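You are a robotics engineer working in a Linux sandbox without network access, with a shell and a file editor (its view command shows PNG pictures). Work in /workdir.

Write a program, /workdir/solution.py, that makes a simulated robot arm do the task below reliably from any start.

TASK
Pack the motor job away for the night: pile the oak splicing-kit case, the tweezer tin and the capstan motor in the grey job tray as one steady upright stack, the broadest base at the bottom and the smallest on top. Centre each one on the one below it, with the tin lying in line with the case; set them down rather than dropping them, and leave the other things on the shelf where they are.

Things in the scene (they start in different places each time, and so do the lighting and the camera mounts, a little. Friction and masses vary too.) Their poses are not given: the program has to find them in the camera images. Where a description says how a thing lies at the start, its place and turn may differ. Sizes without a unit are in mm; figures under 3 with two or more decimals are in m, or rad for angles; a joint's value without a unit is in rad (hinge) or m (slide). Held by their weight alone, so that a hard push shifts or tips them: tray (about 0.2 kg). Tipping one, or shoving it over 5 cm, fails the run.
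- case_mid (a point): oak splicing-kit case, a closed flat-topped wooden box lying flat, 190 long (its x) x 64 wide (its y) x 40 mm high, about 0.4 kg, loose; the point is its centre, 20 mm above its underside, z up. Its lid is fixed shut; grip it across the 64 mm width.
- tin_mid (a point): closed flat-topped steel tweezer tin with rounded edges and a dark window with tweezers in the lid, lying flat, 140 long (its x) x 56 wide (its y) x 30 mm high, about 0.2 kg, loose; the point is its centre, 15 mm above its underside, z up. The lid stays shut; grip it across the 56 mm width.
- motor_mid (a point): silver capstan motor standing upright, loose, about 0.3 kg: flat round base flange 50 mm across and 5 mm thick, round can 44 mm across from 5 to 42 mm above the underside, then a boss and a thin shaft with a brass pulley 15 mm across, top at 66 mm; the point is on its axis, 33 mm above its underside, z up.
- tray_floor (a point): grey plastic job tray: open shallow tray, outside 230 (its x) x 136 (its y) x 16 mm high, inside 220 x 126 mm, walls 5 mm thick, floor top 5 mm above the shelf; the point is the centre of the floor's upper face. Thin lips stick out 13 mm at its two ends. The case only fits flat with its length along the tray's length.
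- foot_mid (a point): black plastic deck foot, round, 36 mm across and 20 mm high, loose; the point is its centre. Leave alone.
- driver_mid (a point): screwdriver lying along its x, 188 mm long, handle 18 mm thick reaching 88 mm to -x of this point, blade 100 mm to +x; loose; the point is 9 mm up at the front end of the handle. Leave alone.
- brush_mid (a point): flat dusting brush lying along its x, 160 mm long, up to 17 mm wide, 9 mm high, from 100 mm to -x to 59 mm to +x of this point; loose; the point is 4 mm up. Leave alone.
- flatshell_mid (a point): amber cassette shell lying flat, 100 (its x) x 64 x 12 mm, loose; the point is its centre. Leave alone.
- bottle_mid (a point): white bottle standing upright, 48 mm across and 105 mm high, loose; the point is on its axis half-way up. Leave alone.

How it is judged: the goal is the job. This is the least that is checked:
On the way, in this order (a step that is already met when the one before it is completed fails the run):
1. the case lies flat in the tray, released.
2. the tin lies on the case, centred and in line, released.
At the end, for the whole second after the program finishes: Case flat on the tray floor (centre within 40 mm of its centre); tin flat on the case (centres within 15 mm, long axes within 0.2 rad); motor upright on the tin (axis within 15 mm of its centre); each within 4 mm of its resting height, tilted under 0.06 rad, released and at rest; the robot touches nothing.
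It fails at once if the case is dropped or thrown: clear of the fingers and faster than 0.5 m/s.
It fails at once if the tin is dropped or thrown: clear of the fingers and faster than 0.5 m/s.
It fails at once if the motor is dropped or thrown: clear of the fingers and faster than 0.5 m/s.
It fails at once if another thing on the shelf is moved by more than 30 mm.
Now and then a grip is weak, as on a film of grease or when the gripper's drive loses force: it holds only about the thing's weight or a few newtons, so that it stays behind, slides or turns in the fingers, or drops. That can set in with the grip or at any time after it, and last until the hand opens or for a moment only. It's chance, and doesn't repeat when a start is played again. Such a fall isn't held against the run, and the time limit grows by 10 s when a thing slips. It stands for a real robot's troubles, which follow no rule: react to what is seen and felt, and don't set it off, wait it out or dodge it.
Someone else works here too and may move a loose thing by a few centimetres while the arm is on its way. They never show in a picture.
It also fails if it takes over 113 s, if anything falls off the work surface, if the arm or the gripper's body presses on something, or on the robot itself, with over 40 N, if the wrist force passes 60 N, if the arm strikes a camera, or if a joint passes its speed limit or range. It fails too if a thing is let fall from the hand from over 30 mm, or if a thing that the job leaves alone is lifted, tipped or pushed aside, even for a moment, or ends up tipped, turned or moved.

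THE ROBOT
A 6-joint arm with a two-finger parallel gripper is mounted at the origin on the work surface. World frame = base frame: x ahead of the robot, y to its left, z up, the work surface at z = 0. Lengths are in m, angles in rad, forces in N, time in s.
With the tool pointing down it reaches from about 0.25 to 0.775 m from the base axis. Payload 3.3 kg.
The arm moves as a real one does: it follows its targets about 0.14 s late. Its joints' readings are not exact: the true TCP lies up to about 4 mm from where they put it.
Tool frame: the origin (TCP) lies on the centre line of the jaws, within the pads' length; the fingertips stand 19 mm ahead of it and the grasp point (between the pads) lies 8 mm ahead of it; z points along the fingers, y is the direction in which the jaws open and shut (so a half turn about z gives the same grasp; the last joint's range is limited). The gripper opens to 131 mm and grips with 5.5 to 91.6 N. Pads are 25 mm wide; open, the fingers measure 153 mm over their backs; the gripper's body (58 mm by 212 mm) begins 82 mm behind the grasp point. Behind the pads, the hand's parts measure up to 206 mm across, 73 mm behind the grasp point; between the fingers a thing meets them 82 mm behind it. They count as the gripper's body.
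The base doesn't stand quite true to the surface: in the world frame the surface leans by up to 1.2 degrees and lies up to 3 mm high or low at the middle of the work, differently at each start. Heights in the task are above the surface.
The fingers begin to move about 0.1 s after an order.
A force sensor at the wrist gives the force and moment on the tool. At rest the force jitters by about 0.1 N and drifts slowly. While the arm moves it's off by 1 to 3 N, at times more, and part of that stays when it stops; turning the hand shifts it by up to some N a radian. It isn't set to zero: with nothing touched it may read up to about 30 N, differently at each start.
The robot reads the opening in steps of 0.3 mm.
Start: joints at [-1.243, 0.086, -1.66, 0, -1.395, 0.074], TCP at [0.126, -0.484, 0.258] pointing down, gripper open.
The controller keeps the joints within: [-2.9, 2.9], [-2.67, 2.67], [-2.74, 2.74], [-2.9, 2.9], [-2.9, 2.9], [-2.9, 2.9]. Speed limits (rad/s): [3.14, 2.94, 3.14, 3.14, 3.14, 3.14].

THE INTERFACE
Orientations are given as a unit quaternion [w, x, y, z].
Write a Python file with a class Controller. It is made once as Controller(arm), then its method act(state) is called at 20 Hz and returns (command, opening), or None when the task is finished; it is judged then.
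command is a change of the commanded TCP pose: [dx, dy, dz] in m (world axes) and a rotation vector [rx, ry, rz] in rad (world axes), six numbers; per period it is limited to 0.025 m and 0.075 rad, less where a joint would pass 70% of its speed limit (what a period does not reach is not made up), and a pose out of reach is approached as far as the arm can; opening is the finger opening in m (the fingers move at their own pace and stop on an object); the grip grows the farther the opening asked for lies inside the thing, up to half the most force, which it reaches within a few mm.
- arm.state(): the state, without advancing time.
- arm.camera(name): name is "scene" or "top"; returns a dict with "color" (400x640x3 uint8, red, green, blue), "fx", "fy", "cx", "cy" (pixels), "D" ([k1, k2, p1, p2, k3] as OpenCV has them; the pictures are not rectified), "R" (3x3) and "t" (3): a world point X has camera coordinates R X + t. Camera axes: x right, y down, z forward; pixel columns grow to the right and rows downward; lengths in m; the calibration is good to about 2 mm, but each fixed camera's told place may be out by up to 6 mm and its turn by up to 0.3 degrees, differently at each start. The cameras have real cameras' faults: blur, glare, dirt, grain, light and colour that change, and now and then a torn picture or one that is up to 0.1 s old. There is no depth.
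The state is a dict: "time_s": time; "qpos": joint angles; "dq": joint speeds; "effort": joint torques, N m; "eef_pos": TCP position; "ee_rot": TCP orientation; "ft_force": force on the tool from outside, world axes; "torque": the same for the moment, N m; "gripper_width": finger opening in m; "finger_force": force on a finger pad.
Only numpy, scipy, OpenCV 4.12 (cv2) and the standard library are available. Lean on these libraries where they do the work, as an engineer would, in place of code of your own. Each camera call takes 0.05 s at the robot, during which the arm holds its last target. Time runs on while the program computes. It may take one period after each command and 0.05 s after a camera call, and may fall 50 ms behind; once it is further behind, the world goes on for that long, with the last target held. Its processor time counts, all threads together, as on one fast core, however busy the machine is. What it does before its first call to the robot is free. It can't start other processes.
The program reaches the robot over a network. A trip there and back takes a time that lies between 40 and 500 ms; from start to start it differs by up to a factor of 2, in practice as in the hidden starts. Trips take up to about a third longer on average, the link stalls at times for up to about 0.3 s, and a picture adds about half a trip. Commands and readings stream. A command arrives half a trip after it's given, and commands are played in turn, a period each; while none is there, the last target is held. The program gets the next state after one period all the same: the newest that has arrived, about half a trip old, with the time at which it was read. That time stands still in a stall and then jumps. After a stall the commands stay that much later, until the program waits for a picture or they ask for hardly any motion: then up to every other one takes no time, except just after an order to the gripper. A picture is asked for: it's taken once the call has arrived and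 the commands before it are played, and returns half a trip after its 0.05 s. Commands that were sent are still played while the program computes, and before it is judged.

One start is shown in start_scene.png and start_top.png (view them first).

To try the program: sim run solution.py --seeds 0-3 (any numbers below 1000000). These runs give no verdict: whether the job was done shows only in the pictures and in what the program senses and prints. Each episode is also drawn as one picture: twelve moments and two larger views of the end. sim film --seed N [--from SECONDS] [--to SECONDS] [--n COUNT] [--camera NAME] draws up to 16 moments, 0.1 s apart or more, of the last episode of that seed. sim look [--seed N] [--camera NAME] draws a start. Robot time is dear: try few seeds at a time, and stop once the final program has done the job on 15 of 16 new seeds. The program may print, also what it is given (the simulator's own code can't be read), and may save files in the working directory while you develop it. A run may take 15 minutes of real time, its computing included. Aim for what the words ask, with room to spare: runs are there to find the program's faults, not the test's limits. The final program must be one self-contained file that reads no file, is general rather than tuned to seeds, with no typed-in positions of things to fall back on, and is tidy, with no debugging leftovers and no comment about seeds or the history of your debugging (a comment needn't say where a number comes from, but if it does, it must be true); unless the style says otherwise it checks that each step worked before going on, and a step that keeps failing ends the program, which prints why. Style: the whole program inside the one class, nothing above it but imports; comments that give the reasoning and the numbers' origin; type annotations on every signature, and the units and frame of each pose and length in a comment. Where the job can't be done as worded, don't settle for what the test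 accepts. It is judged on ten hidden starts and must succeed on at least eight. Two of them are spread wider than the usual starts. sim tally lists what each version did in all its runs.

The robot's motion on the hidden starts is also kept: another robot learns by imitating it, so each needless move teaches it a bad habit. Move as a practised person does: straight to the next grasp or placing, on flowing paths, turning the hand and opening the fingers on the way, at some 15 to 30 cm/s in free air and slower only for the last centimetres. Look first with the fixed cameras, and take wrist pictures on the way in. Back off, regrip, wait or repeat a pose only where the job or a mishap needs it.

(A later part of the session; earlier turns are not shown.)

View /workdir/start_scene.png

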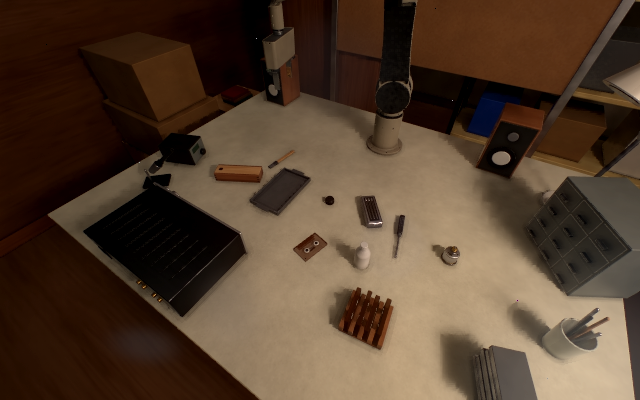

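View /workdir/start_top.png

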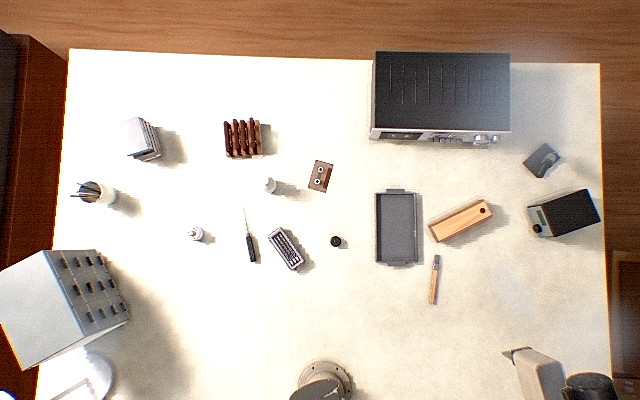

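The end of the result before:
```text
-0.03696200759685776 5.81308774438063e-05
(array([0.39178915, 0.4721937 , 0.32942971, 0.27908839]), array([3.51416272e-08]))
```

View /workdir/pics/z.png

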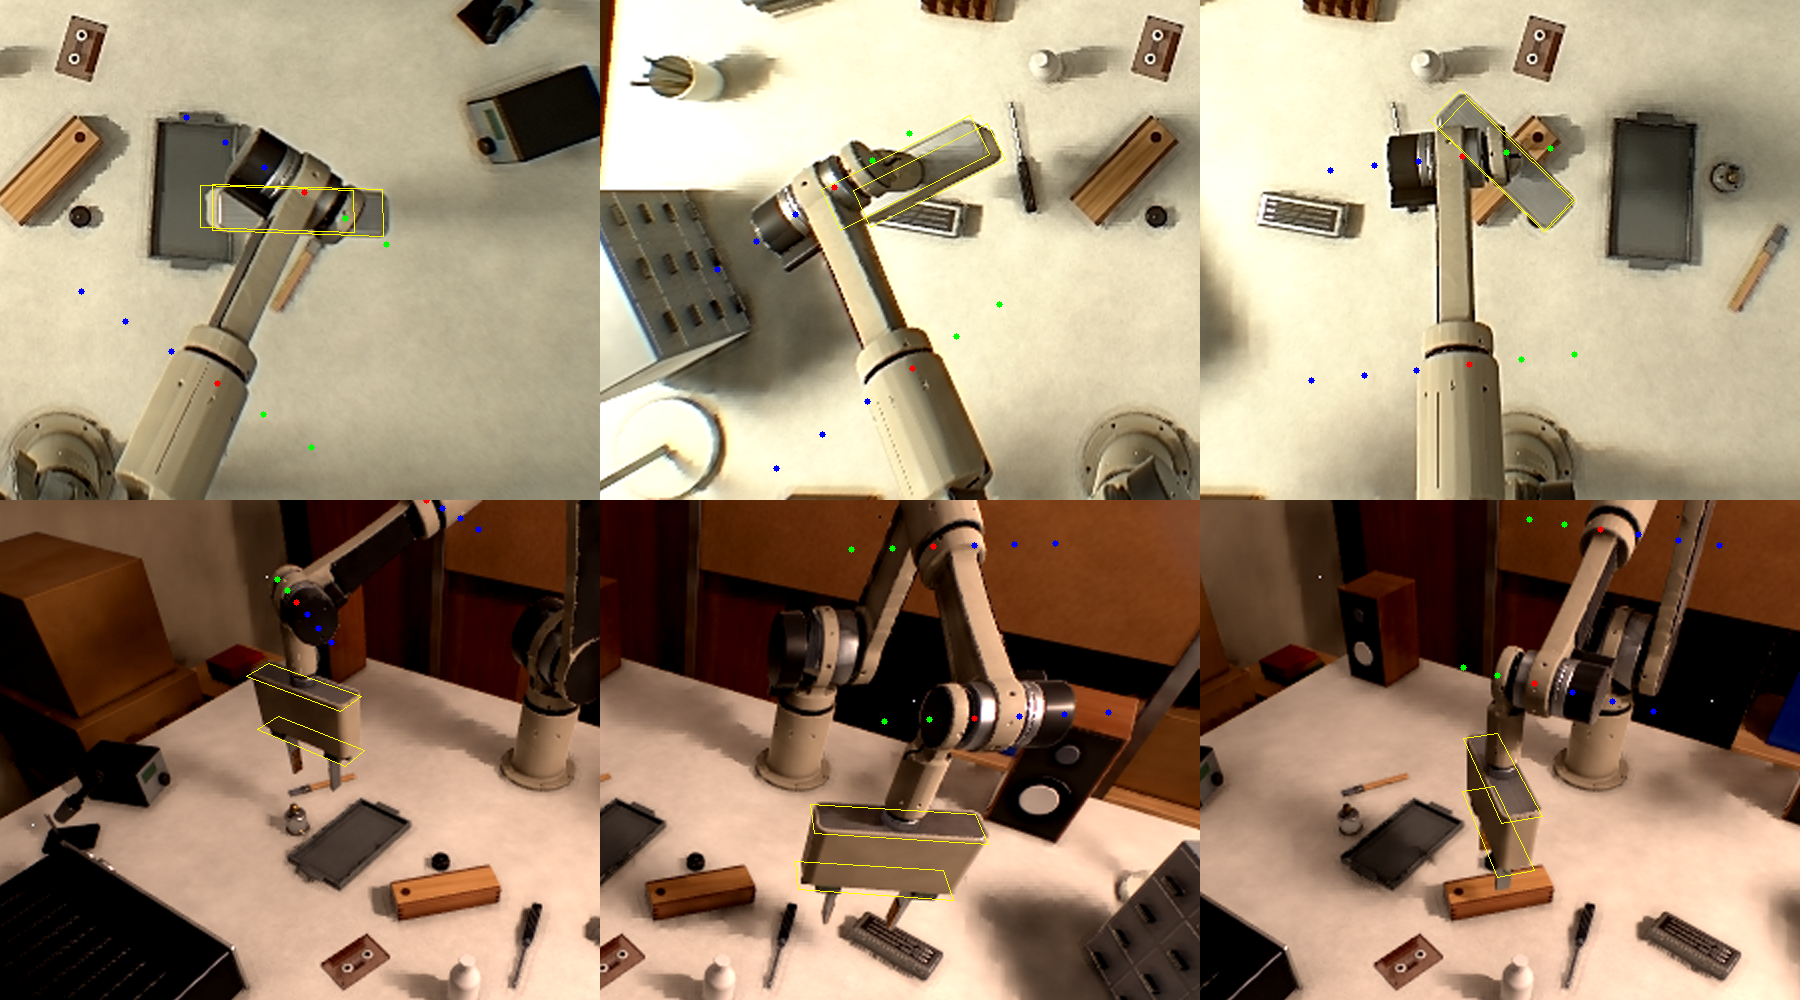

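```bash
cd /workdir; cat > solution.py <<'E'
from collections.abc import Generator, Iterable, Sequence
from dataclasses import dataclass
from typing import Any

import cv2
import numpy as np
from scipy.ndimage import convolve1d
from scipy.optimize import least_squares
from scipy.spatial.transform import Rotation


class Controller:
    """Stacks the case, the tin and the motor in the tray."""

    Motion = Generator[np.ndarray, None, Any]

    class Stop(Exception):
        """The job cannot go on; the message says why."""

    @dataclass
    class View:
        camera: int
        edges: np.ndarray

    @dataclass
    class Sighting:
        camera: int
        point: np.ndarray
        yaw: float
        pixel: np.ndarray
        weight: np.ndarray
        score: float
        share: float
        site: int = -1

    @dataclass
    class Grasp:
        offset: float
        height: float
        yaw: float
        opening: float
        turn: float
        clearance: float

    SHELF_SHADE = (200, 10)
    PARTS = {
        "tray": [(0, 0, 230, 136, 0, 0, 5, 120, 110, 80, 0),
                 (121.5, 0, 13, 62, 0, 13, 15, 115, 110, 80, 0),
                 (-121.5, 0, 13, 62, 0, 13, 15, 115, 110, 80, 0),
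                 (0, 65.5, 230, 5, 0, 0, 16, 105, 105, 80, 0),
                 (0, -65.5, 230, 5, 0, 0, 16, 105, 105, 80, 0),
                 (112.5, 0, 5, 136, 0, 0, 16, 105, 105, 80, 0),
                 (-112.5, 0, 5, 136, 0, 0, 16, 105, 105, 80, 0)],
        "case": [(0, 0, 190, 64, 0, 0, 40, 90, 100, 80, 50),
                 (0, 0, 190, 52, 0, 40, 40, 160, 150, 150, 60),
                 (74, 0, 18, 18, 9, 40, 40, 120, 110, 110, 50),
                 (-74, 0, 18, 18, 9, 40, 40, 120, 110, 110, 50)],
        "tin": [(0, 0, 140, 56, 6, 0, 27, 100, 90, 90, 0),
                (0, 0, 134, 50, 3, 27, 30, 170, 100, 90, 0),
                (0, 0, 118, 36, 0, 30, 30, 50, 45, 45, 5),
                (0, 0, 106, 4, 0, 30, 30, 160, 90, 90, 5),
                (0, 11, 106, 4, 0, 30, 30, 160, 90, 90, 5),
                (0, -11, 106, 4, 0, 30, 30, 160, 90, 90, 5)],
        "foot": [(0, 0, 36, 36, 18, 0, 20, 35, 35, 25, 0)],
        "shell": [(0, 0, 100, 64, 0, 0, 12, 110, 90, 70, 35),
                  (21, 0, 19, 22, 9, 12, 12, 170, 140, 140, 15),
                  (-21, 0, 19, 22, 9, 12, 12, 170, 140, 140, 15),
                  (21, 0, 9, 12, 4, 12, 12, 90, 80, 80, 15),
                  (-21, 0, 9, 12, 4, 12, 12, 90, 80, 80, 15)],
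        "driver": [(-44, 0, 88, 18, 4, 4, 18, 45, 45, 35, 0),
                   (50, 0, 100, 6, 0, 7, 11, 130, 130, 110, 0)],
        "brush": [(-45, 0, 110, 16, 0, 0, 7, 160, 150, 120, 60),
                  (35, 0, 48, 17, 0, 0, 9, 110, 90, 80, 0)],
        "motor": [(0, 0, 50, 50, 25, 0, 5, 90, 80, 80, 10),
                  (0, 0, 44, 44, 22, 5, 42, 170, 80, 130, 5),
                  (0, 0, 16, 16, 8, 42, 47, 80, 60, 60, 10),
                  (0, 0, 15, 15, 7.5, 55, 66, 150, 120, 110, 70)],
        "bottle": [(0, 0, 48, 48, 24, 0, 70, 205, 215, 190, 10),
                   (0, 0, 38, 38, 19, 70, 80, 205, 215, 210, 10),
                   (0, 0, 24, 24, 12, 80, 105, 240, 240, 190, 10)],
    }
    ROBOT_PARTS = {
        "hand": [(0, 0, 58, 212, 12, 93, 200, 190, 170, 130, 25),
                 (0, 0, 52, 206, 10, 200, 200, 150, 100, 100, 0),
                 (0, 0, 52, 52, 26, 200, 310, 130, 130, 130, 25)],
        "arm": [(0, 50, 105, 150, 10, 300, 400, 0, 0, 0, 0),
                (-235, 42, 470, 70, 0, 330, 520, 0, 0, 0, 0)],
    }
    ROUND = ("foot", "motor", "bottle")
    ONE_WAY = ("driver", "brush")
    STACK = ("case", "tin", "motor")
    SUPPORT = {"case": "tray", "tin": "case", "motor": "tin"}
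    SEAT = {"tray": 0.005, "case": 0.040, "tin": 0.030}
    WIDTH = {"case": 0.064, "tin": 0.056, "motor": 0.044}
    GRIP_HEIGHTS = {"case": (0.015, 0.019, 0.023), "tin": (0.011, 0.014), "motor": (0.015, 0.019, 0.023)}
    GRIP_SHIFT = {"case": 0.036, "tin": 0.024, "motor": 0.0}

    CAMERAS = ("top", "scene")
    AREA = (0.20, 0.76, -0.54, 0.54)
    MIDDLE = np.array([0.48, 0.0, 0.0])
    ERROR_SPREAD = np.array(([0.002] * 3 + [0.0035] * 3) * 2 + [0.012, 0.012, 0.003])

    PERIOD = 0.05
    TIP = 0.019
    SPEED = 0.28
    TURN_SPEED = 1.2

    def __init__(self, arm: Any) -> None:
        cv2.setNumThreads(1)
        self.arm = arm
        self.parts = {**self.PARTS, **self.ROBOT_PARTS}
        self.corners = {name: [self._prism(p) for p in parts] for name, parts in self.parts.items()}
        self.height = {name: max(p[6] for p in parts) / 1000 for name, parts in self.parts.items()}
        self.told: dict[int, dict[str, Any]] = {}
        self.errors = np.zeros(15)
        self.sites: list[np.ndarray] = []
        self.site_of: dict[str, int] = {}
        self.sightings: list[Controller.Sighting] = []
        self.poses: dict[str, np.ndarray] = {}
        self.state: dict[str, Any] = {}
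        self.sent = np.zeros(6)
        self.opening = 0.131
        self.held: str | None = None
        self.job = self._job()

    def act(self, state: dict[str, Any]) -> tuple[np.ndarray, float] | None:
        self.state = state
        try:
            return next(self.job), self.opening
        except StopIteration:
            print("Done: case, tin and motor are stacked in the tray.")
        except self.Stop as reason:
            print(f"Stopped: {reason}.")
        return None

    # ------------------------------------------------------------------ the job

    def _job(self) -> Motion:
        self.sent = self._measured()
        self._survey(self._look((0, 1)))
        for name in self.STACK:
            grasp = self._plan_grasp(name)
            self.opening = grasp.opening
            yield from self._travel(self._grasp_pose(name, grasp, self.height[name] + 0.02))
            self._refresh(self._look((0, 1)))
            grasp = self._plan_grasp(name)
            self.note("grasp", name, grasp)
            self.opening = grasp.opening
            goal = self._grasp_pose(name, grasp, grasp.height)
            yield from self._travel(self._grasp_pose(name, grasp, self.height[name] + 0.015), goal)
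            if not (yield from self._close(name)):
                raise self.Stop("no grip")
            self.held = name
            goal = self._place_pose(name, grasp)
            if not (yield from self._travel(goal + [0, 0, 0.025, 0])):
                yield from self._wait(0.5)
                self._look((0, 1))
                raise self.Stop("lost")
            self.poses[name] = self._held_pose(grasp)
            self._refresh(self._look((0, 1)))
            yield from self._set_down(self._place_pose(name, grasp))
            self.poses[name] = self._held_pose(grasp)
            self.poses[name][2] = self._seat(name)[2]
            self.site_of.pop(name)
            self.held = None
            self.opening = grasp.opening
            yield from self._wait(0.2)
        yield from self._travel(self._hand() + [0, 0, 0.08, 0])
        self._refresh(self._look((0, 1)))

    def note(self, *a: Any) -> None:
        pass

    def _seat(self, name: str) -> np.ndarray:
        support = self.SUPPORT[name]
        return self.poses[support] + [0, 0, self.SEAT[support], 0]

    def _grasp_pose(self, name: str, grasp: Grasp, height: float) -> np.ndarray:
        return np.r_[self._place_points(np.array([grasp.offset, 0, height]), np.r_[self.poses[name][:3], grasp.yaw]), grasp.yaw]

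    def _place_pose(self, name: str, grasp: Grasp) -> np.ndarray:
        seat = self._seat(name)
        yaw = grasp.yaw + grasp.turn
        if name not in self.ROUND:
            yaw += self._wrap(seat[3] - yaw)
        return np.r_[self._place_points(np.array([grasp.offset, 0, grasp.height]), np.r_[seat[:3], yaw]), yaw]

    def _held_pose(self, grasp: Grasp) -> np.ndarray:
        hand = self._hand()
        return np.r_[self._place_points(np.array([-grasp.offset, 0, -grasp.height]), hand), hand[3]]

    def _close(self, name: str) -> Motion:
        self.opening = self.WIDTH[name] - 0.010
        deadline = self.state["time_s"] + 2.0
        while self.state["time_s"] < deadline:
            yield np.zeros(6)
            if self.state["finger_force"] > 25 and abs(self.state["gripper_width"] - self.WIDTH[name]) < 0.003:
                return True
        return False

    def _set_down(self, goal: np.ndarray) -> Motion:
        base = self.state["ft_force"][2]
        target = self._to_base(goal)
        above = target + [0, 0, 0.003, 0, 0, 0]
        path = self._smooth([self.sent, np.r_[above[:2], max(above[2], self.sent[2] - 0.01), above[3:]], above], [0.1, 0.08], 0.3)
        for pose in path:
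            if self.state["ft_force"][2] - base > 6:
                break
            yield self._command(pose)
        while self.state["ft_force"][2] - base < 4:
            if self.sent[2] < target[2] - 0.012:
                raise self.Stop("no contact")
            z = np.clip(self._measured()[2] - 0.003, self.sent[2] - 0.0005, self.sent[2])
            yield self._command(np.r_[self.sent[:2], z, self.sent[3:]])
        self.note("contact error mm", 1000 * (self._measured()[2] - target[2]))
        yield self._command(np.r_[self.sent[:2], self._measured()[2] - 0.0007, self.sent[3:]])

    # ------------------------------------------------------------------ planning

    def _obstacles(self, without: Iterable[str]) -> np.ndarray:
        points = []
        for name in self.PARTS.keys() - set(without):
            for prism in self.corners[name]:
                rim = prism[len(prism) // 2:]
                rim = np.vstack([rim, rim[:1]])
                run = np.r_[0, np.cumsum(np.linalg.norm(np.diff(rim, axis=0), axis=1))]
                steps = np.arange(0, run[-1], 0.008)
                rim = np.column_stack([np.interp(steps, run, column) for column in rim.T])
                points.append(self._place_points(rim, self.poses[name]))
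        return np.vstack(points)

    @staticmethod
    def _clearance(points: np.ndarray, hands: np.ndarray, boxes: Sequence[tuple[Any, Any, Any]]) -> np.ndarray:
        x, y, z = (points[None] - hands[:, None, :3]).transpose(2, 0, 1)
        cos, sin = np.cos(hands[:, 3:]), np.sin(hands[:, 3:])
        x, y = np.abs(cos * x + sin * y), np.abs(cos * y - sin * x)
        least = np.full(len(hands), 1.0)
        for half_x, half_y, bottom in boxes:
            gaps = np.stack([x - half_x, y - half_y, bottom - z])
            distance = np.linalg.norm(np.maximum(gaps, 0), axis=0) + np.minimum(gaps.max(axis=0), 0)
            least = np.minimum(least, distance.min(axis=1, initial=1.0))
        return least

    def _plan_grasp(self, name: str) -> Grasp:
        pose, seat, now = self.poses[name], self._seat(name), self.sent[5]
        if name in self.ROUND:
            yaws = now + np.radians(np.arange(-180, 180, 15))
            pairs = [(yaw, turn) for yaw in yaws for turn in (0.0, self._wrap(seat[3] - yaw))]
        else:
            yaws = now + self._wrap(pose[3] - now) + np.array([-np.pi, 0, np.pi])
            pairs = [(yaw, self._wrap(seat[3] - yaw) + flip) for yaw in yaws for flip in (-np.pi, 0, np.pi)]
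        pairs = [(yaw, turn) for yaw, turn in pairs
                 if max(abs(yaw - np.arctan2(pose[1], pose[0])), abs(yaw + turn - np.arctan2(seat[1], seat[0]))) < 2.6]
        if name not in self.ROUND:
            pairs = [min(pairs, key=lambda pair: abs(pair[0] - now) + abs(pair[1]))]
        shifts = np.arange(-self.GRIP_SHIFT[name], self.GRIP_SHIFT[name] + 0.001, 0.006)
        yaw, turn, shift, height = np.array([(*pair, s, h) for pair in pairs for s in shifts for h in self.GRIP_HEIGHTS[name]]).T
        points = self._obstacles([name])
        effort = 0.15 * np.abs(shift) + 0.25 * (height - height.min()) + 0.001 * (np.abs(yaw - now) + np.abs(turn))
        if name in self.ROUND:
            for centre, heading in ((pose, yaw), (seat, yaw + turn)):
                eye = self._eye(1) - centre[:3]
                effort += 0.003 * np.sin(heading - np.arctan2(eye[1], eye[0])) ** 2
            effort += 0.002 * np.sin(yaw + turn - seat[3]) ** 2
        best, best_value = None, -np.inf
        for gap in (0.013, 0.010, 0.007, 0.005):
            half = self.WIDTH[name] / 2 + gap
            boxes = [(0.0125, half + 0.011, 0.0), (0.029, half + 0.038, 0.084), (0.029, 0.106, 0.093)]
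            room = np.full(len(yaw), gap)
            for centre, heading in ((pose, yaw), (seat, yaw + turn)):
                near = (np.linalg.norm(points[:, :2] - centre[:2], axis=1) < np.where(points[:, 2] > 0.07, 0.17, 0.09)) & (points[:, 2] > centre[2] + 0.001)
                hands = np.column_stack([centre[0] + shift * np.cos(heading), centre[1] + shift * np.sin(heading), centre[2] + height, heading])
                room = np.minimum(room, self._clearance(points[near], hands, boxes))
            value = np.minimum(room, 0.5 * room + 0.003) - effort
            i = int(value.argmax())
            if value[i] > best_value:
                best, best_value = self.Grasp(shift[i], height[i], yaw[i], 2 * half, turn[i], room[i]), value[i]
        return best

    def _travel(self, goal: np.ndarray, down_to: np.ndarray | None = None) -> Motion:
        start = self._hand()
        way = []
        reach = np.linalg.norm(goal[:2] - start[:2])
        if reach > 0.015:
            hang = start[2] - self.poses[self.held][2] if self.held else 0.0
            half_length = self.parts[self.held][0][2] / 2000 if self.held else 0.0125
            margin = 0.030 if self.held else 0.018
            points = self._obstacles([self.held])
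            share = np.linspace(0, 1, 25)
            line = start + share[:, None] * (goal - start)
            floor = np.full(len(line), hang + 0.03)
            for top in np.unique(points[:, 2].round(3)):
                near = self._clearance(points[points[:, 2].round(3) == top], line, [(half_length, 0.06, -1.0)]) < (0.025 if top < 0.1 else 0.04)
                floor[near] = np.maximum(floor[near], top + hang + margin)
            floor[[0, -1]] = np.maximum(floor[[0, -1]], line[[0, -1], 2])
            i = 0
            way.append(np.r_[line[0, :2], floor[0], line[0, 3]])
            while i < len(line) - 1:
                i += 1 + int(np.argmax((floor[i + 1:] - floor[i]) / (share[i + 1:] - share[i]) + 1e-6 * share[i + 1:]))
                way.append(np.r_[line[i, :2], floor[i], line[i, 3]])
        way.append(goal)
        speeds = [self.SPEED] * len(way)
        speeds[0] = 0.16
        if down_to is not None:
            way.append(down_to)
            speeds.append(0.12)
        self.note("way", np.round(way, 3).tolist())
        path = self._smooth([self.sent] + [self._to_base(pose) for pose in way], speeds, 0.45)
        for pose in path:
            if self.held and self.state["gripper_width"] < self.WIDTH[self.held] - 0.004:
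                return False
            yield self._command(pose)
        yield from self._wait(0.1)
        return True

    # ------------------------------------------------------------------ moving

    def _smooth(self, way: Sequence[np.ndarray], speeds: Sequence[float], blend: float) -> np.ndarray:
        way = np.array(way)
        legs = np.diff(way, axis=0)
        times = np.maximum(np.linalg.norm(legs[:, :3], axis=1) / speeds, np.linalg.norm(legs[:, 3:], axis=1) / self.TURN_SPEED)
        times = np.r_[0, np.cumsum(times + 1e-6)]
        half = round(blend / self.PERIOD / 2)
        ticks = self.PERIOD * np.arange(1 - half, np.ceil(times[-1] / self.PERIOD) + half + 1)
        path = np.column_stack([np.interp(ticks, times, column) for column in way.T])
        window = np.hanning(2 * half + 3)[1:-1]
        return convolve1d(path, window / window.sum(), axis=0, mode="nearest")

    def _command(self, pose: np.ndarray) -> np.ndarray:
        turn = self._orientation(pose) * self._orientation(self.sent).inv()
        command = np.r_[pose[:3] - self.sent[:3], turn.as_rotvec()]
        self.sent = pose
        return command

    def _wait(self, seconds: float) -> Motion:
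        for _ in range(round(seconds / self.PERIOD)):
            yield np.zeros(6)

    @staticmethod
    def _orientation(pose: np.ndarray) -> Rotation:
        return Rotation.from_rotvec([pose[3], pose[4], 0]) * Rotation.from_euler("xz", [np.pi, pose[5]])

    def _measured(self) -> np.ndarray:
        axes = Rotation.from_quat(self.state["ee_rot"], scalar_first=True).as_matrix()
        yaw = self.sent[5] + self._wrap(np.arctan2(axes[1, 0], axes[0, 0]) - self.sent[5], 2 * np.pi)
        return np.r_[self.state["eef_pos"], axes[1, 2], -axes[0, 2], yaw]

    def _shelf(self, errors: np.ndarray) -> tuple[np.ndarray, np.ndarray]:
        turn = cv2.Rodrigues(np.r_[errors[12:14], 0])[0]
        return turn, self.MIDDLE + [0, 0, errors[14]] - turn @ self.MIDDLE

    def _to_base(self, hand: np.ndarray) -> np.ndarray:
        turn, shift = self._shelf(self.errors)
        return np.r_[turn @ (hand[:3] + [0, 0, self.TIP]) + shift, self.errors[12:14], hand[3]]

    def _hand(self, tcp: np.ndarray | None = None) -> np.ndarray:
        tcp = self.sent if tcp is None else tcp
        turn, shift = self._shelf(self.errors)
        return np.r_[turn.T @ (tcp[:3] - shift) - [0, 0, self.TIP], tcp[5]]

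    @staticmethod
    def _wrap(angle: float, period: float = np.pi) -> float:
        return (angle + period / 2) % period - period / 2

    @staticmethod
    def _place_points(points: np.ndarray, pose: np.ndarray) -> np.ndarray:
        cos, sin = np.cos(pose[3]), np.sin(pose[3])
        return points @ np.array([[cos, sin, 0], [-sin, cos, 0], [0, 0, 1]]) + pose[:3]

    # ------------------------------------------------------------------ finding things

    def _survey(self, views: Sequence[View]) -> None:
        for name in self.PARTS:
            x0, x1, y0, y1 = self.AREA
            if name in self.ROUND:
                self._adjust()
                tiles = [np.array([x, y, 0, 0]) for x in np.linspace(x0, x1, 7)[1::2] for y in np.linspace(y0, y1, 13)[1::2]]
                found = [self._scan(views, name, tile, ((x1 - x0) / 6, (y1 - y0) / 12), [0], 1, True)[0] for tile in tiles]
                found = sorted(found, key=lambda peak: -peak[0])[:3]
            else:
                yaws = np.arange(0, 2 * np.pi if name in self.ONE_WAY else np.pi, np.pi / 20)
                found = self._scan(views[:1], name, np.array([(x0 + x1) / 2, 0, 0, 0]), ((x1 - x0) / 2, (y1 - y0) / 2), yaws, 2, True)
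            options = []
            for _, pose in found:
                seen = []
                for view in views:
                    seen.append(self._sight(view, name, pose, 2 if name in self.ROUND else 5))
                    pose = np.r_[seen[0].point[:2], 0, seen[0].yaw]
                options.append(seen)
            options.sort(key=self._quality, reverse=True)
            self.note("survey", name, [round(self._quality(o), 2) for o in options], [round(f[0], 2) for f in found])
            self._record(name, options[0], 0.0)
        self._adjust()

    @staticmethod
    def _quality(seen: Sequence[Sighting]) -> float:
        return float(np.average([s.score for s in seen], weights=[s.share + 1e-6 for s in seen]))

    def _refresh(self, views: Sequence[View]) -> None:
        for view in views:
            seen = self._sight(view, "hand", self.poses["hand"], 5)
            self.note("hand", view.camera, round(seen.score, 2), round(seen.share, 2), (1000 * (seen.point[:2] - self.poses["hand"][:2])).round(1))
            if seen.score > 0.3:
                turn, shift = self._shelf(self.errors)
                seen.point = self._measured()[:3] - self._orientation(self._measured()).apply([0, 0, self.height["hand"] / 2 - self.TIP])
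                self.sightings.append(seen)
        self._adjust()
        for name in self.PARTS:
            old = self.poses[name]
            score, pose = self._scan(views, name, old, (0.06, 0.06), [old[3]], 1)[0]
            seen = [self._sight(view, name, pose, 2) for view in views]
            self.note("see", name, round(score, 2), (1000 * (pose[:2] - old[:2])).round(0), [(round(s.score, 2), round(s.share, 2), (1000 * (s.point[:2] - old[:2])).round(1).tolist(), round(s.yaw - old[3], 3)) for s in seen])
            if name == self.held or score < 0.3:
                continue
            if np.linalg.norm(pose[:2] - old[:2]) > 0.006:
                self.site_of.pop(name, None)
            self._record(name, seen, old[2])
        self._adjust()

    def _record(self, name: str, seen: Sequence[Sighting], level: float) -> None:
        seen = [s for s in seen if s.score > 0.25 and s.share > 0.2] or [max(seen, key=lambda s: s.score)]
        weights = [s.score * s.share + 1e-6 for s in seen]
        if name not in self.site_of:
            self.site_of[name] = len(self.sites)
            self.sites.append(np.average([s.point[:2] for s in seen], axis=0, weights=weights))
        for sighting in seen:
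            sighting.site = self.site_of[name]
        self.sightings += seen
        seen = [s for s in self.sightings if s.site == self.site_of[name]]
        yaw = np.average([s.yaw for s in seen], weights=[(s.score * s.share) ** 2 + 1e-6 for s in seen])
        self.poses[name] = np.r_[self.sites[self.site_of[name]], level, yaw]

    def _adjust(self) -> None:
        start = np.array(self.sites)
        groups = []
        for camera in self.told:
            seen = [s for s in self.sightings if s.camera == camera]
            groups.append((camera, *(np.array([getattr(s, field) for s in seen]) for field in ("site", "point", "pixel", "weight"))))

        def residuals(values: np.ndarray) -> np.ndarray:
            errors, moves = values[:15] * self.ERROR_SPREAD, values[15:].reshape(-1, 2)
            turn, shift = self._shelf(errors)
            out = [values]
            for camera, site, point, pixel, weight in groups:
                resting = np.column_stack([(start + 0.02 * moves)[site], point[:, 2]])
                points = np.where(site[:, None] < 0, (point - shift) @ turn, resting)
                out.append(np.einsum("nij,nj->ni", weight, self._project(camera, points, errors) - pixel).ravel())
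            return np.concatenate(out)

        values = least_squares(residuals, np.r_[self.errors / self.ERROR_SPREAD, np.zeros(start.size)], loss="soft_l1", f_scale=2.0, ftol=1e-3).x
        self.errors = values[:15] * self.ERROR_SPREAD
        self.sites = list(start + 0.02 * values[15:].reshape(-1, 2))
        for name, site in self.site_of.items():
            self.poses[name][:2] = self.sites[site]
        self.residuals = residuals(values)

    def _scan(self, views: Sequence[View], name: str, pose: np.ndarray, reach: tuple[float, float], yaws: Iterable[float],
              count: int, unclaimed: bool = False) -> list[tuple[float, np.ndarray]]:
        step = 0.003
        x, y = (step * np.arange(-round(r / step), round(r / step) + 1) for r in reach)
        centre = pose[:3] + [0, 0, self.height[name] / 2]
        windows = []
        for view in views:
            knots = np.stack(np.meshgrid(np.linspace(x[0], x[-1], 12), np.linspace(y[0], y[-1], 12), [0]), axis=-1).reshape(-1, 3)
            shifts = self._project(view.camera, centre + knots) - self._project(view.camera, centre)
            radius = np.ceil(np.abs(shifts).max(axis=0)).astype(int) + 1
            cells = np.stack(np.meshgrid(np.linspace(0, 11, len(x)), np.linspace(0, 11, len(y))), axis=-1).astype(np.float32)
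            lookup = cv2.remap((shifts + radius).reshape(12, 12, 2).astype(np.float32), cells, None, cv2.INTER_LINEAR)
            windows.append((view, self._visible(view, name, pose, unclaimed), radius, lookup))
        best = np.full((len(y), len(x)), -1, np.float32)
        best_yaw = np.zeros_like(best)
        for yaw in yaws:
            total, shares = 0.0, 1e-6
            for view, visible, radius, lookup in windows:
                score, share = (cv2.remap(m, lookup, None, cv2.INTER_LINEAR)
                                for m in self._match(view, visible, name, np.r_[pose[:3], yaw], radius))
                total, shares = total + score * share, shares + share
            score = total / shares
            best_yaw[score > best] = yaw
            best = np.maximum(best, score)
        peaks = []
        for _ in range(count):
            _, score, _, (column, row) = cv2.minMaxLoc(best)
            peaks.append((score, np.array([pose[0] + x[column], pose[1] + y[row], pose[2], best_yaw[row, column]])))
            cv2.circle(best, (column, row), 15, -1, -1)
        return peaks

    def _sight(self, view: View, name: str, pose: np.ndarray, radius: int) -> Sighting:
        pose, lift = pose.copy(), np.array([0, 0, self.height[name] / 2])
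        visible = self._visible(view, name, pose)
        for step in (0.05, 0.025):
            turns = [0] if name in self.ROUND or name == "hand" else [-step, 0, step]
            maps = [self._match(view, visible, name, pose + [0, 0, 0, turn], (radius, radius)) for turn in turns]
            peaks = [self._peak(score) for score, _ in maps]
            scores = [peak[0] for peak in peaks]
            i = int(np.argmax(scores))
            score, shift, sharpness = peaks[i]
            pixel = self._project(view.camera, pose[:3] + lift)[0] + shift
            point = self._unproject(view.camera, pixel, pose[2] + lift[2])
            pose[:2] = point[:2]
            pose[3] += step * (scores[2] - scores[0]) / (4 * score - 2 * scores[0] - 2 * scores[2] + 1e-9) if i == 1 else turns[i]
            radius = 2
        share = float(maps[i][1].mean())
        spread = 0.25 ** 2 * np.eye(2) + 0.01 * np.linalg.inv(sharpness * max(share, 0.01))
        return self.Sighting(view.camera, point, pose[3], pixel, np.linalg.cholesky(np.linalg.inv(spread)).T, score, share)

    @staticmethod
    def _peak(score: np.ndarray) -> tuple[float, np.ndarray, np.ndarray]:
        _, top, _, (column, row) = cv2.minMaxLoc(score[1:-1, 1:-1])
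        s = score[row:row + 3, column:column + 3].astype(float)
        slope = np.array([s[1, 2] - s[1, 0], s[2, 1] - s[0, 1]]) / 2
        mixed = (s[0, 2] + s[2, 0] - s[0, 0] - s[2, 2]) / 4
        values, axes = np.linalg.eigh([[2 * top - s[1, 0] - s[1, 2], mixed], [mixed, 2 * top - s[0, 1] - s[2, 1]]])
        sharpness = axes * np.maximum(values, 0.002) @ axes.T
        shift = np.clip(np.linalg.solve(sharpness, slope), -1, 1)
        return top + float(slope @ shift) / 2, shift + [column + 1, row + 1] - len(score) // 2, sharpness

    def _match(self, view: View, visible: np.ndarray, name: str, pose: np.ndarray, radius: Sequence[int]) -> tuple[np.ndarray, np.ndarray]:
        picture, region, corner = self._render(view.camera, name, pose)
        model = self._edges(picture, 0.8, 6.0)
        size = tuple(int(n) for n in np.array(region.shape[::-1]) + 2 * np.array(radius))
        cut = np.column_stack([np.eye(2), radius - corner])
        visible = cv2.warpAffine(visible, cut, size, flags=cv2.INTER_NEAREST)
        seen = [cv2.warpAffine(channel, cut, size, flags=cv2.INTER_NEAREST) * visible for channel in view.edges]
        energy = (model ** 2).sum(axis=0)
        whole = float(energy.sum())
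        agreement = sum(cv2.matchTemplate(a, b, cv2.TM_CCORR) for a, b in zip(seen, model))
        share = np.maximum(cv2.matchTemplate(visible, energy, cv2.TM_CCORR), 0) / whole
        clutter = np.maximum(cv2.matchTemplate(sum(a * a for a in seen), region, cv2.TM_CCORR), 0) / whole
        return agreement / (whole * np.sqrt((0.9 * share + 0.1) * (clutter + 0.3 * share + 0.03))), share

    def _visible(self, view: View, name: str, pose: np.ndarray, unclaimed: bool = False) -> np.ndarray:
        hidden = np.zeros(view.edges.shape[1:], np.uint8)
        for other, at in self.poses.items():
            if other != name and (unclaimed or at[2] + self.height[other] > pose[2] + self.height[name]):
                for outline in self._outlines(view.camera, other, at):
                    cv2.fillConvexPoly(hidden, cv2.convexHull(outline.round().astype(np.int32)), 1)
        return (1 - cv2.dilate(hidden, np.ones((3, 3), np.uint8))).astype(np.float32)

    def _outlines(self, camera: int, name: str, pose: np.ndarray) -> list[np.ndarray]:
        prisms = self.corners[name]
        pixels = self._project(camera, self._place_points(np.vstack(prisms), pose))
        return np.split(pixels, np.cumsum([len(prism) for prism in prisms[:-1]]))

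    def _render(self, camera: int, name: str, pose: np.ndarray) -> tuple[np.ndarray, np.ndarray, np.ndarray]:
        outlines = self._outlines(camera, name, pose)
        corner = np.floor(np.vstack(outlines).min(axis=0)).astype(int) - 4
        width, height = np.ceil(np.vstack(outlines).max(axis=0)).astype(int) + 5 - corner
        picture = np.zeros((4 * height, 4 * width, 2), np.uint8)
        cv2.rectangle(picture, (0, 0), picture.shape[1::-1], self.SHELF_SHADE, -1)
        region = np.zeros((height, width), np.float32)
        for part, outline in zip(self.parts[name], outlines):
            fine = np.round(((outline - corner) * 4 + 1.5) * 16).astype(np.int32)
            cv2.fillConvexPoly(picture, cv2.convexHull(fine), (part[9], part[10]), shift=4)
            cv2.fillConvexPoly(picture, fine[len(fine) // 2:], (part[7 + camera], part[10]), shift=4)
            cv2.fillConvexPoly(region, cv2.convexHull((outline - corner).round().astype(np.int32)), 1)
        picture = cv2.resize(picture, (width, height), interpolation=cv2.INTER_AREA)
        return picture.astype(np.float32), cv2.dilate(region, np.ones((3, 3), np.uint8)), corner

    @staticmethod
    def _prism(part: Sequence[float]) -> np.ndarray:
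        x, y, length, width, radius, bottom, top = part[:7]
        rim = []
        for quarter, (side_x, side_y) in enumerate(((1, 1), (-1, 1), (-1, -1), (1, -1))):
            for angle in np.pi / 2 * (quarter + np.linspace(0, 1, 5 if radius else 1)):
                rim.append((x + side_x * (length / 2 - radius) + radius * np.cos(angle),
                            y + side_y * (width / 2 - radius) + radius * np.sin(angle)))
        return np.array([(*point, z) for z in (bottom, top) for point in rim]) / 1000

    @staticmethod
    def _edges(picture: np.ndarray, blur: float, noise: float | None = None) -> np.ndarray:
        picture = cv2.GaussianBlur(picture, (0, 0), blur)
        grey_x, warm_x = cv2.split(cv2.Scharr(picture, -1, 1, 0, scale=1 / 32))
        grey_y, warm_y = cv2.split(cv2.Scharr(picture, -1, 0, 1, scale=1 / 32))
        xx, yy = grey_x ** 2 + warm_x ** 2, grey_y ** 2 + warm_y ** 2
        xy, power = grey_x * grey_y + warm_x * warm_y, xx + yy
        if noise is None:
            noise = max(2.0, 2 * float(np.median(power[130:300:3, 180:480:3])) ** 0.5)
        gain = 1 / np.sqrt(cv2.GaussianBlur(power, (0, 0), 2.0) + noise ** 2)
        unsigned = 0.7 * gain / np.sqrt(power + 1e-6)
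        return np.stack([grey_x * gain, grey_y * gain, warm_x * gain, warm_y * gain, (xx - yy) * unsigned, 2 * xy * unsigned])

    # ------------------------------------------------------------------ cameras

    def _look(self, cameras: Iterable[int]) -> list[View]:
        views = []
        for camera in cameras:
            shot = self.arm.camera(self.CAMERAS[camera])
            self.told[camera] = {"K": np.array([[shot["fx"], 0, shot["cx"]], [0, shot["fy"], shot["cy"]], [0, 0, 1]]),
                                 **{key: np.array(shot[key], float) for key in ("D", "R", "t")}}
            picture = cv2.transform(shot["color"].astype(np.float32), np.array([[1 / 3, 1 / 3, 1 / 3], [0.6, 0, -0.6]]))
            views.append(self.View(camera, self._edges(picture, 0.6)))
        self.state = self.arm.state()
        hand, half = self._hand(self._measured()), 500 * self.state["gripper_width"]
        self.corners["fingers"] = [self._prism(part) for side in (-1, 1) for part in (
            (0, side * (half + 5.5), 25, 11, 0, 0, 84), (0, side * (half + 14), 40, 48, 0, 84, 93))]
        self.height["fingers"] = 0.2
        self.poses.update(hand=hand, fingers=hand, arm=np.r_[hand[:3], self.state["qpos"][0]])
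        return views

    def _mount(self, camera: int, errors: np.ndarray) -> tuple[np.ndarray, np.ndarray]:
        told, own = self.told[camera], errors[6 * camera:6 * camera + 6]
        turn, shift = self._shelf(errors)
        fix = cv2.Rodrigues(own[:3])[0]
        return fix @ told["R"] @ turn, fix @ (told["R"] @ shift + told["t"]) + own[3:]

    def _eye(self, camera: int) -> np.ndarray:
        turn, shift = self._mount(camera, self.errors)
        return -turn.T @ shift

    def _project(self, camera: int, points: np.ndarray, errors: np.ndarray | None = None) -> np.ndarray:
        turn, shift = self._mount(camera, self.errors if errors is None else errors)
        told = self.told[camera]
        return cv2.projectPoints(points.reshape(-1, 3), turn, shift, told["K"], told["D"])[0][:, 0]

    def _unproject(self, camera: int, pixel: np.ndarray, z: float) -> np.ndarray:
        told, eye = self.told[camera], self._eye(camera)
        ray = np.r_[cv2.undistortPoints(pixel[None, None], told["K"], told["D"]).ravel(), 1] @ self._mount(camera, self.errors)[0]
        return eye + ray * (z - eye[2]) / ray[2]
E
cat > dev/off.py <<'E'
import sys,pickle,time,glob,cv2,numpy as np; sys.path.insert(0,'.')
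from solution import Controller as C
np.set_printoptions(precision=2,suppress=True,linewidth=200)
class Arm:
    def __init__(s,d,i=0): s.d=d; s.i=i
    def camera(s,n): return s.d[n][s.i]
    def state(s): return s.d['st']
def draw(c,shots,names=None,sc=2):
    out=[]
    for cam,shot in shots:
        im=shot['color'][...,::-1]; im=cv2.convertScaleAbs(im,alpha=max(1,190/np.median(im[150:300,200:450])))
        im=cv2.resize(im,None,fx=sc,fy=sc,interpolation=cv2.INTER_CUBIC)
        for n,p in c.poses.items():
            if n=='arm' or n not in c.corners: continue
            for o in c._outlines(cam,n,p)[:1 if n not in('bottle','motor','driver','brush','fingers') else 9]:
                cv2.polylines(im,[cv2.convexHull((((o+.5)*sc-.5)*16).astype(np.int32))],1,(0,200,0),1,cv2.LINE_AA,4)
        out.append(im[100*sc:330*sc,140*sc:520*sc])
    return out
def survey(k,i=0):
    d=pickle.load(open('data/s%02d.pkl'%k,'rb')); c=C(Arm(d,i)); c.state=d['st']; c.notes=[]; c.note=lambda *a:c.notes.append(a)
    t=time.process_time(); c.sent=c._measured(); c.views=c._look((0,1)); c._survey(c.views); c.T=time.process_time()-t; c.d=d
    return c
if __name__=='__main__':
    ims=[]; P={}
    for k in range(20):
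        c=survey(k); P[k]=(c.poses,c.errors)
        print(k,'%.2fs'%c.T,' '.join('%s %.2f/%.2f'%(n[1][:3],n[2][0],n[2][1]) for n in c.notes),'res %.2f'%c.residuals[15+2*len(c.sites):].std(),c.errors[12:]*[57.3,57.3,1e3])
        ims.append(np.hstack(draw(c,[(0,c.d['top'][0]),(1,c.d['scene'][0])],sc=1)))
    pickle.dump(P,open('data/poses.pkl','wb'))
    ims.append(ims[0]*0)
    cv2.imwrite('pics/z.png',np.vstack([np.hstack(ims[i:i+3]) for i in range(0,21,3)]))
E
OPENBLAS_NUM_THREADS=1 python3 dev/off.py
```

View /workdir/pics/z.png

```text
0 6.30s tra 0.68/0.41 cas 0.67/0.32 tin 0.49/0.38 foo 0.82/0.53 she 0.67/0.53 dri 0.82/0.54 bru 0.77/0.52 mot 0.70/0.14 bot 0.22/0.15 res 0.29 [-0.21  0.19 -1.08]
1 6.84s tra 0.59/0.19 cas 0.68/0.27 tin 0.39/0.33 foo 0.78/0.45 she 0.65/0.61 dri 0.67/0.62 bru 0.72/0.59 mot 0.60/0.22 bot 0.20/0.17 res 1.34 [ 0.94 -1.12 -0.36]
2 7.40s tra 0.52/0.24 cas 0.28/0.22 tin 0.37/0.35 foo 0.77/0.40 she 0.58/0.58 dri 0.68/0.58 bru 0.73/0.61 mot 0.54/0.19 bot 0.35/0.24 res 1.28 [0.53 0.24 1.93]
3 7.14s tra 0.60/0.25 cas 0.65/0.28 tin 0.38/0.36 foo 0.78/0.62 she 0.67/0.56 dri 0.67/0.59 bru 0.47/0.46 mot 0.59/0.23 bot 0.29/0.16 res 1.41 [ 0.19 -0.56 -1.21]
4 7.50s tra 0.68/0.45 cas 0.68/0.25 tin 0.41/0.38 foo 0.79/0.41 she 0.62/0.49 dri 0.57/0.54 bru 0.46/0.24 mot 0.28/0.25 bot 0.31/0.10 res 1.33 [ 1.95  0.03 -0.65]
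5 6.13s tra 0.64/0.53 cas 0.26/0.24 tin 0.41/0.34 foo 0.75/0.75 she 0.55/0.54 dri 0.63/0.61 bru 0.73/0.54 mot 0.67/0.21 bot 0.27/0.22 res 0.84 [ 1.89 -0.14  0.03]
6 5.15s tra 0.60/0.30 cas 0.68/0.26 tin 0.40/0.38 foo 0.81/0.54 she 0.68/0.59 dri 0.67/0.66 bru 0.77/0.68 mot 0.56/0.19 bot 0.36/0.23 res 1.53 [-0.18 -0.67  1.14]
7 6.97s tra 0.56/0.23 cas 0.29/0.28 tin 0.72/0.20 foo 0.73/0.49 she 0.57/0.33 dri 0.76/0.62 bru 0.74/0.35 mot 0.56/0.22 bot 0.20/0.14 res 2.58 [ 0.11  0.19 -0.23]
8 6.85s tra 0.62/0.28 cas 0.71/0.30 tin 0.40/0.40 foo 0.74/0.48 she 0.66/0.58 dri 0.67/0.60 bru 0.58/0.50 mot 0.56/0.22 bot 0.21/0.09 res 1.21 [ 0.19 -0.41 -1.18]
9 6.55s tra 0.60/0.26 cas 0.66/0.22 tin 0.38/0.34 foo 0.79/0.41 she 0.58/0.51 dri 0.75/0.63 bru 0.61/0.58 mot 0.65/0.21 bot 0.34/0.11 res 1.23 [ 0.24 -0.63 -0.4 ]
10 6.86s tra 0.66/0.30 cas 0.29/0.28 tin 0.68/0.24 foo 0.79/0.79 she 0.62/0.32 dri 0.63/0.59 bru 0.46/0.37 mot 0.56/0.27 bot 0.17/0.09 res 1.59 [ 0.05  0.2  -1.05]
11 6.55s tra 0.55/0.24 cas 0.32/0.29 tin 0.75/0.35 foo 0.79/0.52 she 0.65/0.58 dri 0.54/0.50 bru 0.75/0.63 mot 0.59/0.58 bot 0.14/0.11 res 1.19 [-0.13  0.29  0.55]
12 5.59s tra 0.62/0.42 cas 0.27/0.24 tin 0.58/0.49 foo 0.76/0.48 she 0.52/0.44 dri 0.69/0.65 bru 0.79/0.67 mot 0.52/0.18 bot 0.28/0.23 res 0.73 [-0.47  0.6  -0.71]
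13 6.43s tra 0.64/0.34 cas 0.33/0.32 tin 0.37/0.30 foo 0.74/0.52 she 0.65/0.49 dri 0.63/0.54 bru 0.76/0.57 mot 0.64/0.36 bot 0.30/0.16 res 0.51 [-0.16  0.    0.53]
14 6.56s tra 0.64/0.25 cas 0.70/0.27 tin 0.38/0.38 foo 0.81/0.57 she 0.50/0.48 dri 0.81/0.62 bru 0.75/0.64 mot 0.69/0.22 bot 0.21/0.15 res 1.16 [-0.56 -0.47 -1.15]
15 6.84s tra 0.65/0.49 cas 0.27/0.24 tin 0.47/0.44 foo 0.76/0.76 she 0.64/0.41 dri 0.83/0.61 bru 0.77/0.48 mot 0.67/0.67 bot 0.39/0.26 res 0.92 [ 0.51 -1.08 -1.4 ]
16 5.11s tra 0.62/0.37 cas 0.72/0.27 tin 0.44/0.38 foo 0.79/0.79 she 0.54/0.44 dri 0.83/0.56 bru 0.78/0.42 mot 0.65/0.22 bot 0.21/0.15 res 1.26 [-0.33 -0.57 -2.05]
17 5.02s tra 0.60/0.21 cas 0.67/0.35 tin 0.33/0.31 foo 0.81/0.58 she 0.69/0.58 dri 0.63/0.60 bru 0.74/0.64 mot 0.59/0.30 bot 0.17/0.16 res 1.11 [-0.43 -0.91 -1.19]
18 6.31s tra 0.67/0.53 cas 0.72/0.22 tin 0.39/0.37 foo 0.79/0.42 she 0.65/0.46 dri 0.68/0.62 bru 0.76/0.65 mot 0.63/0.25 bot 0.15/0.14 res 1.19 [ 1.43 -0.47 -0.95]
19 6.35s tra 0.66/0.26 cas 0.68/0.31 tin 0.53/0.33 foo 0.79/0.43 she 0.57/0.54 dri 0.56/0.56 bru 0.79/0.43 mot 0.58/0.23 bot 0.33/0.12 res 0.78 [ 0.2  -0.15  1.37]
```

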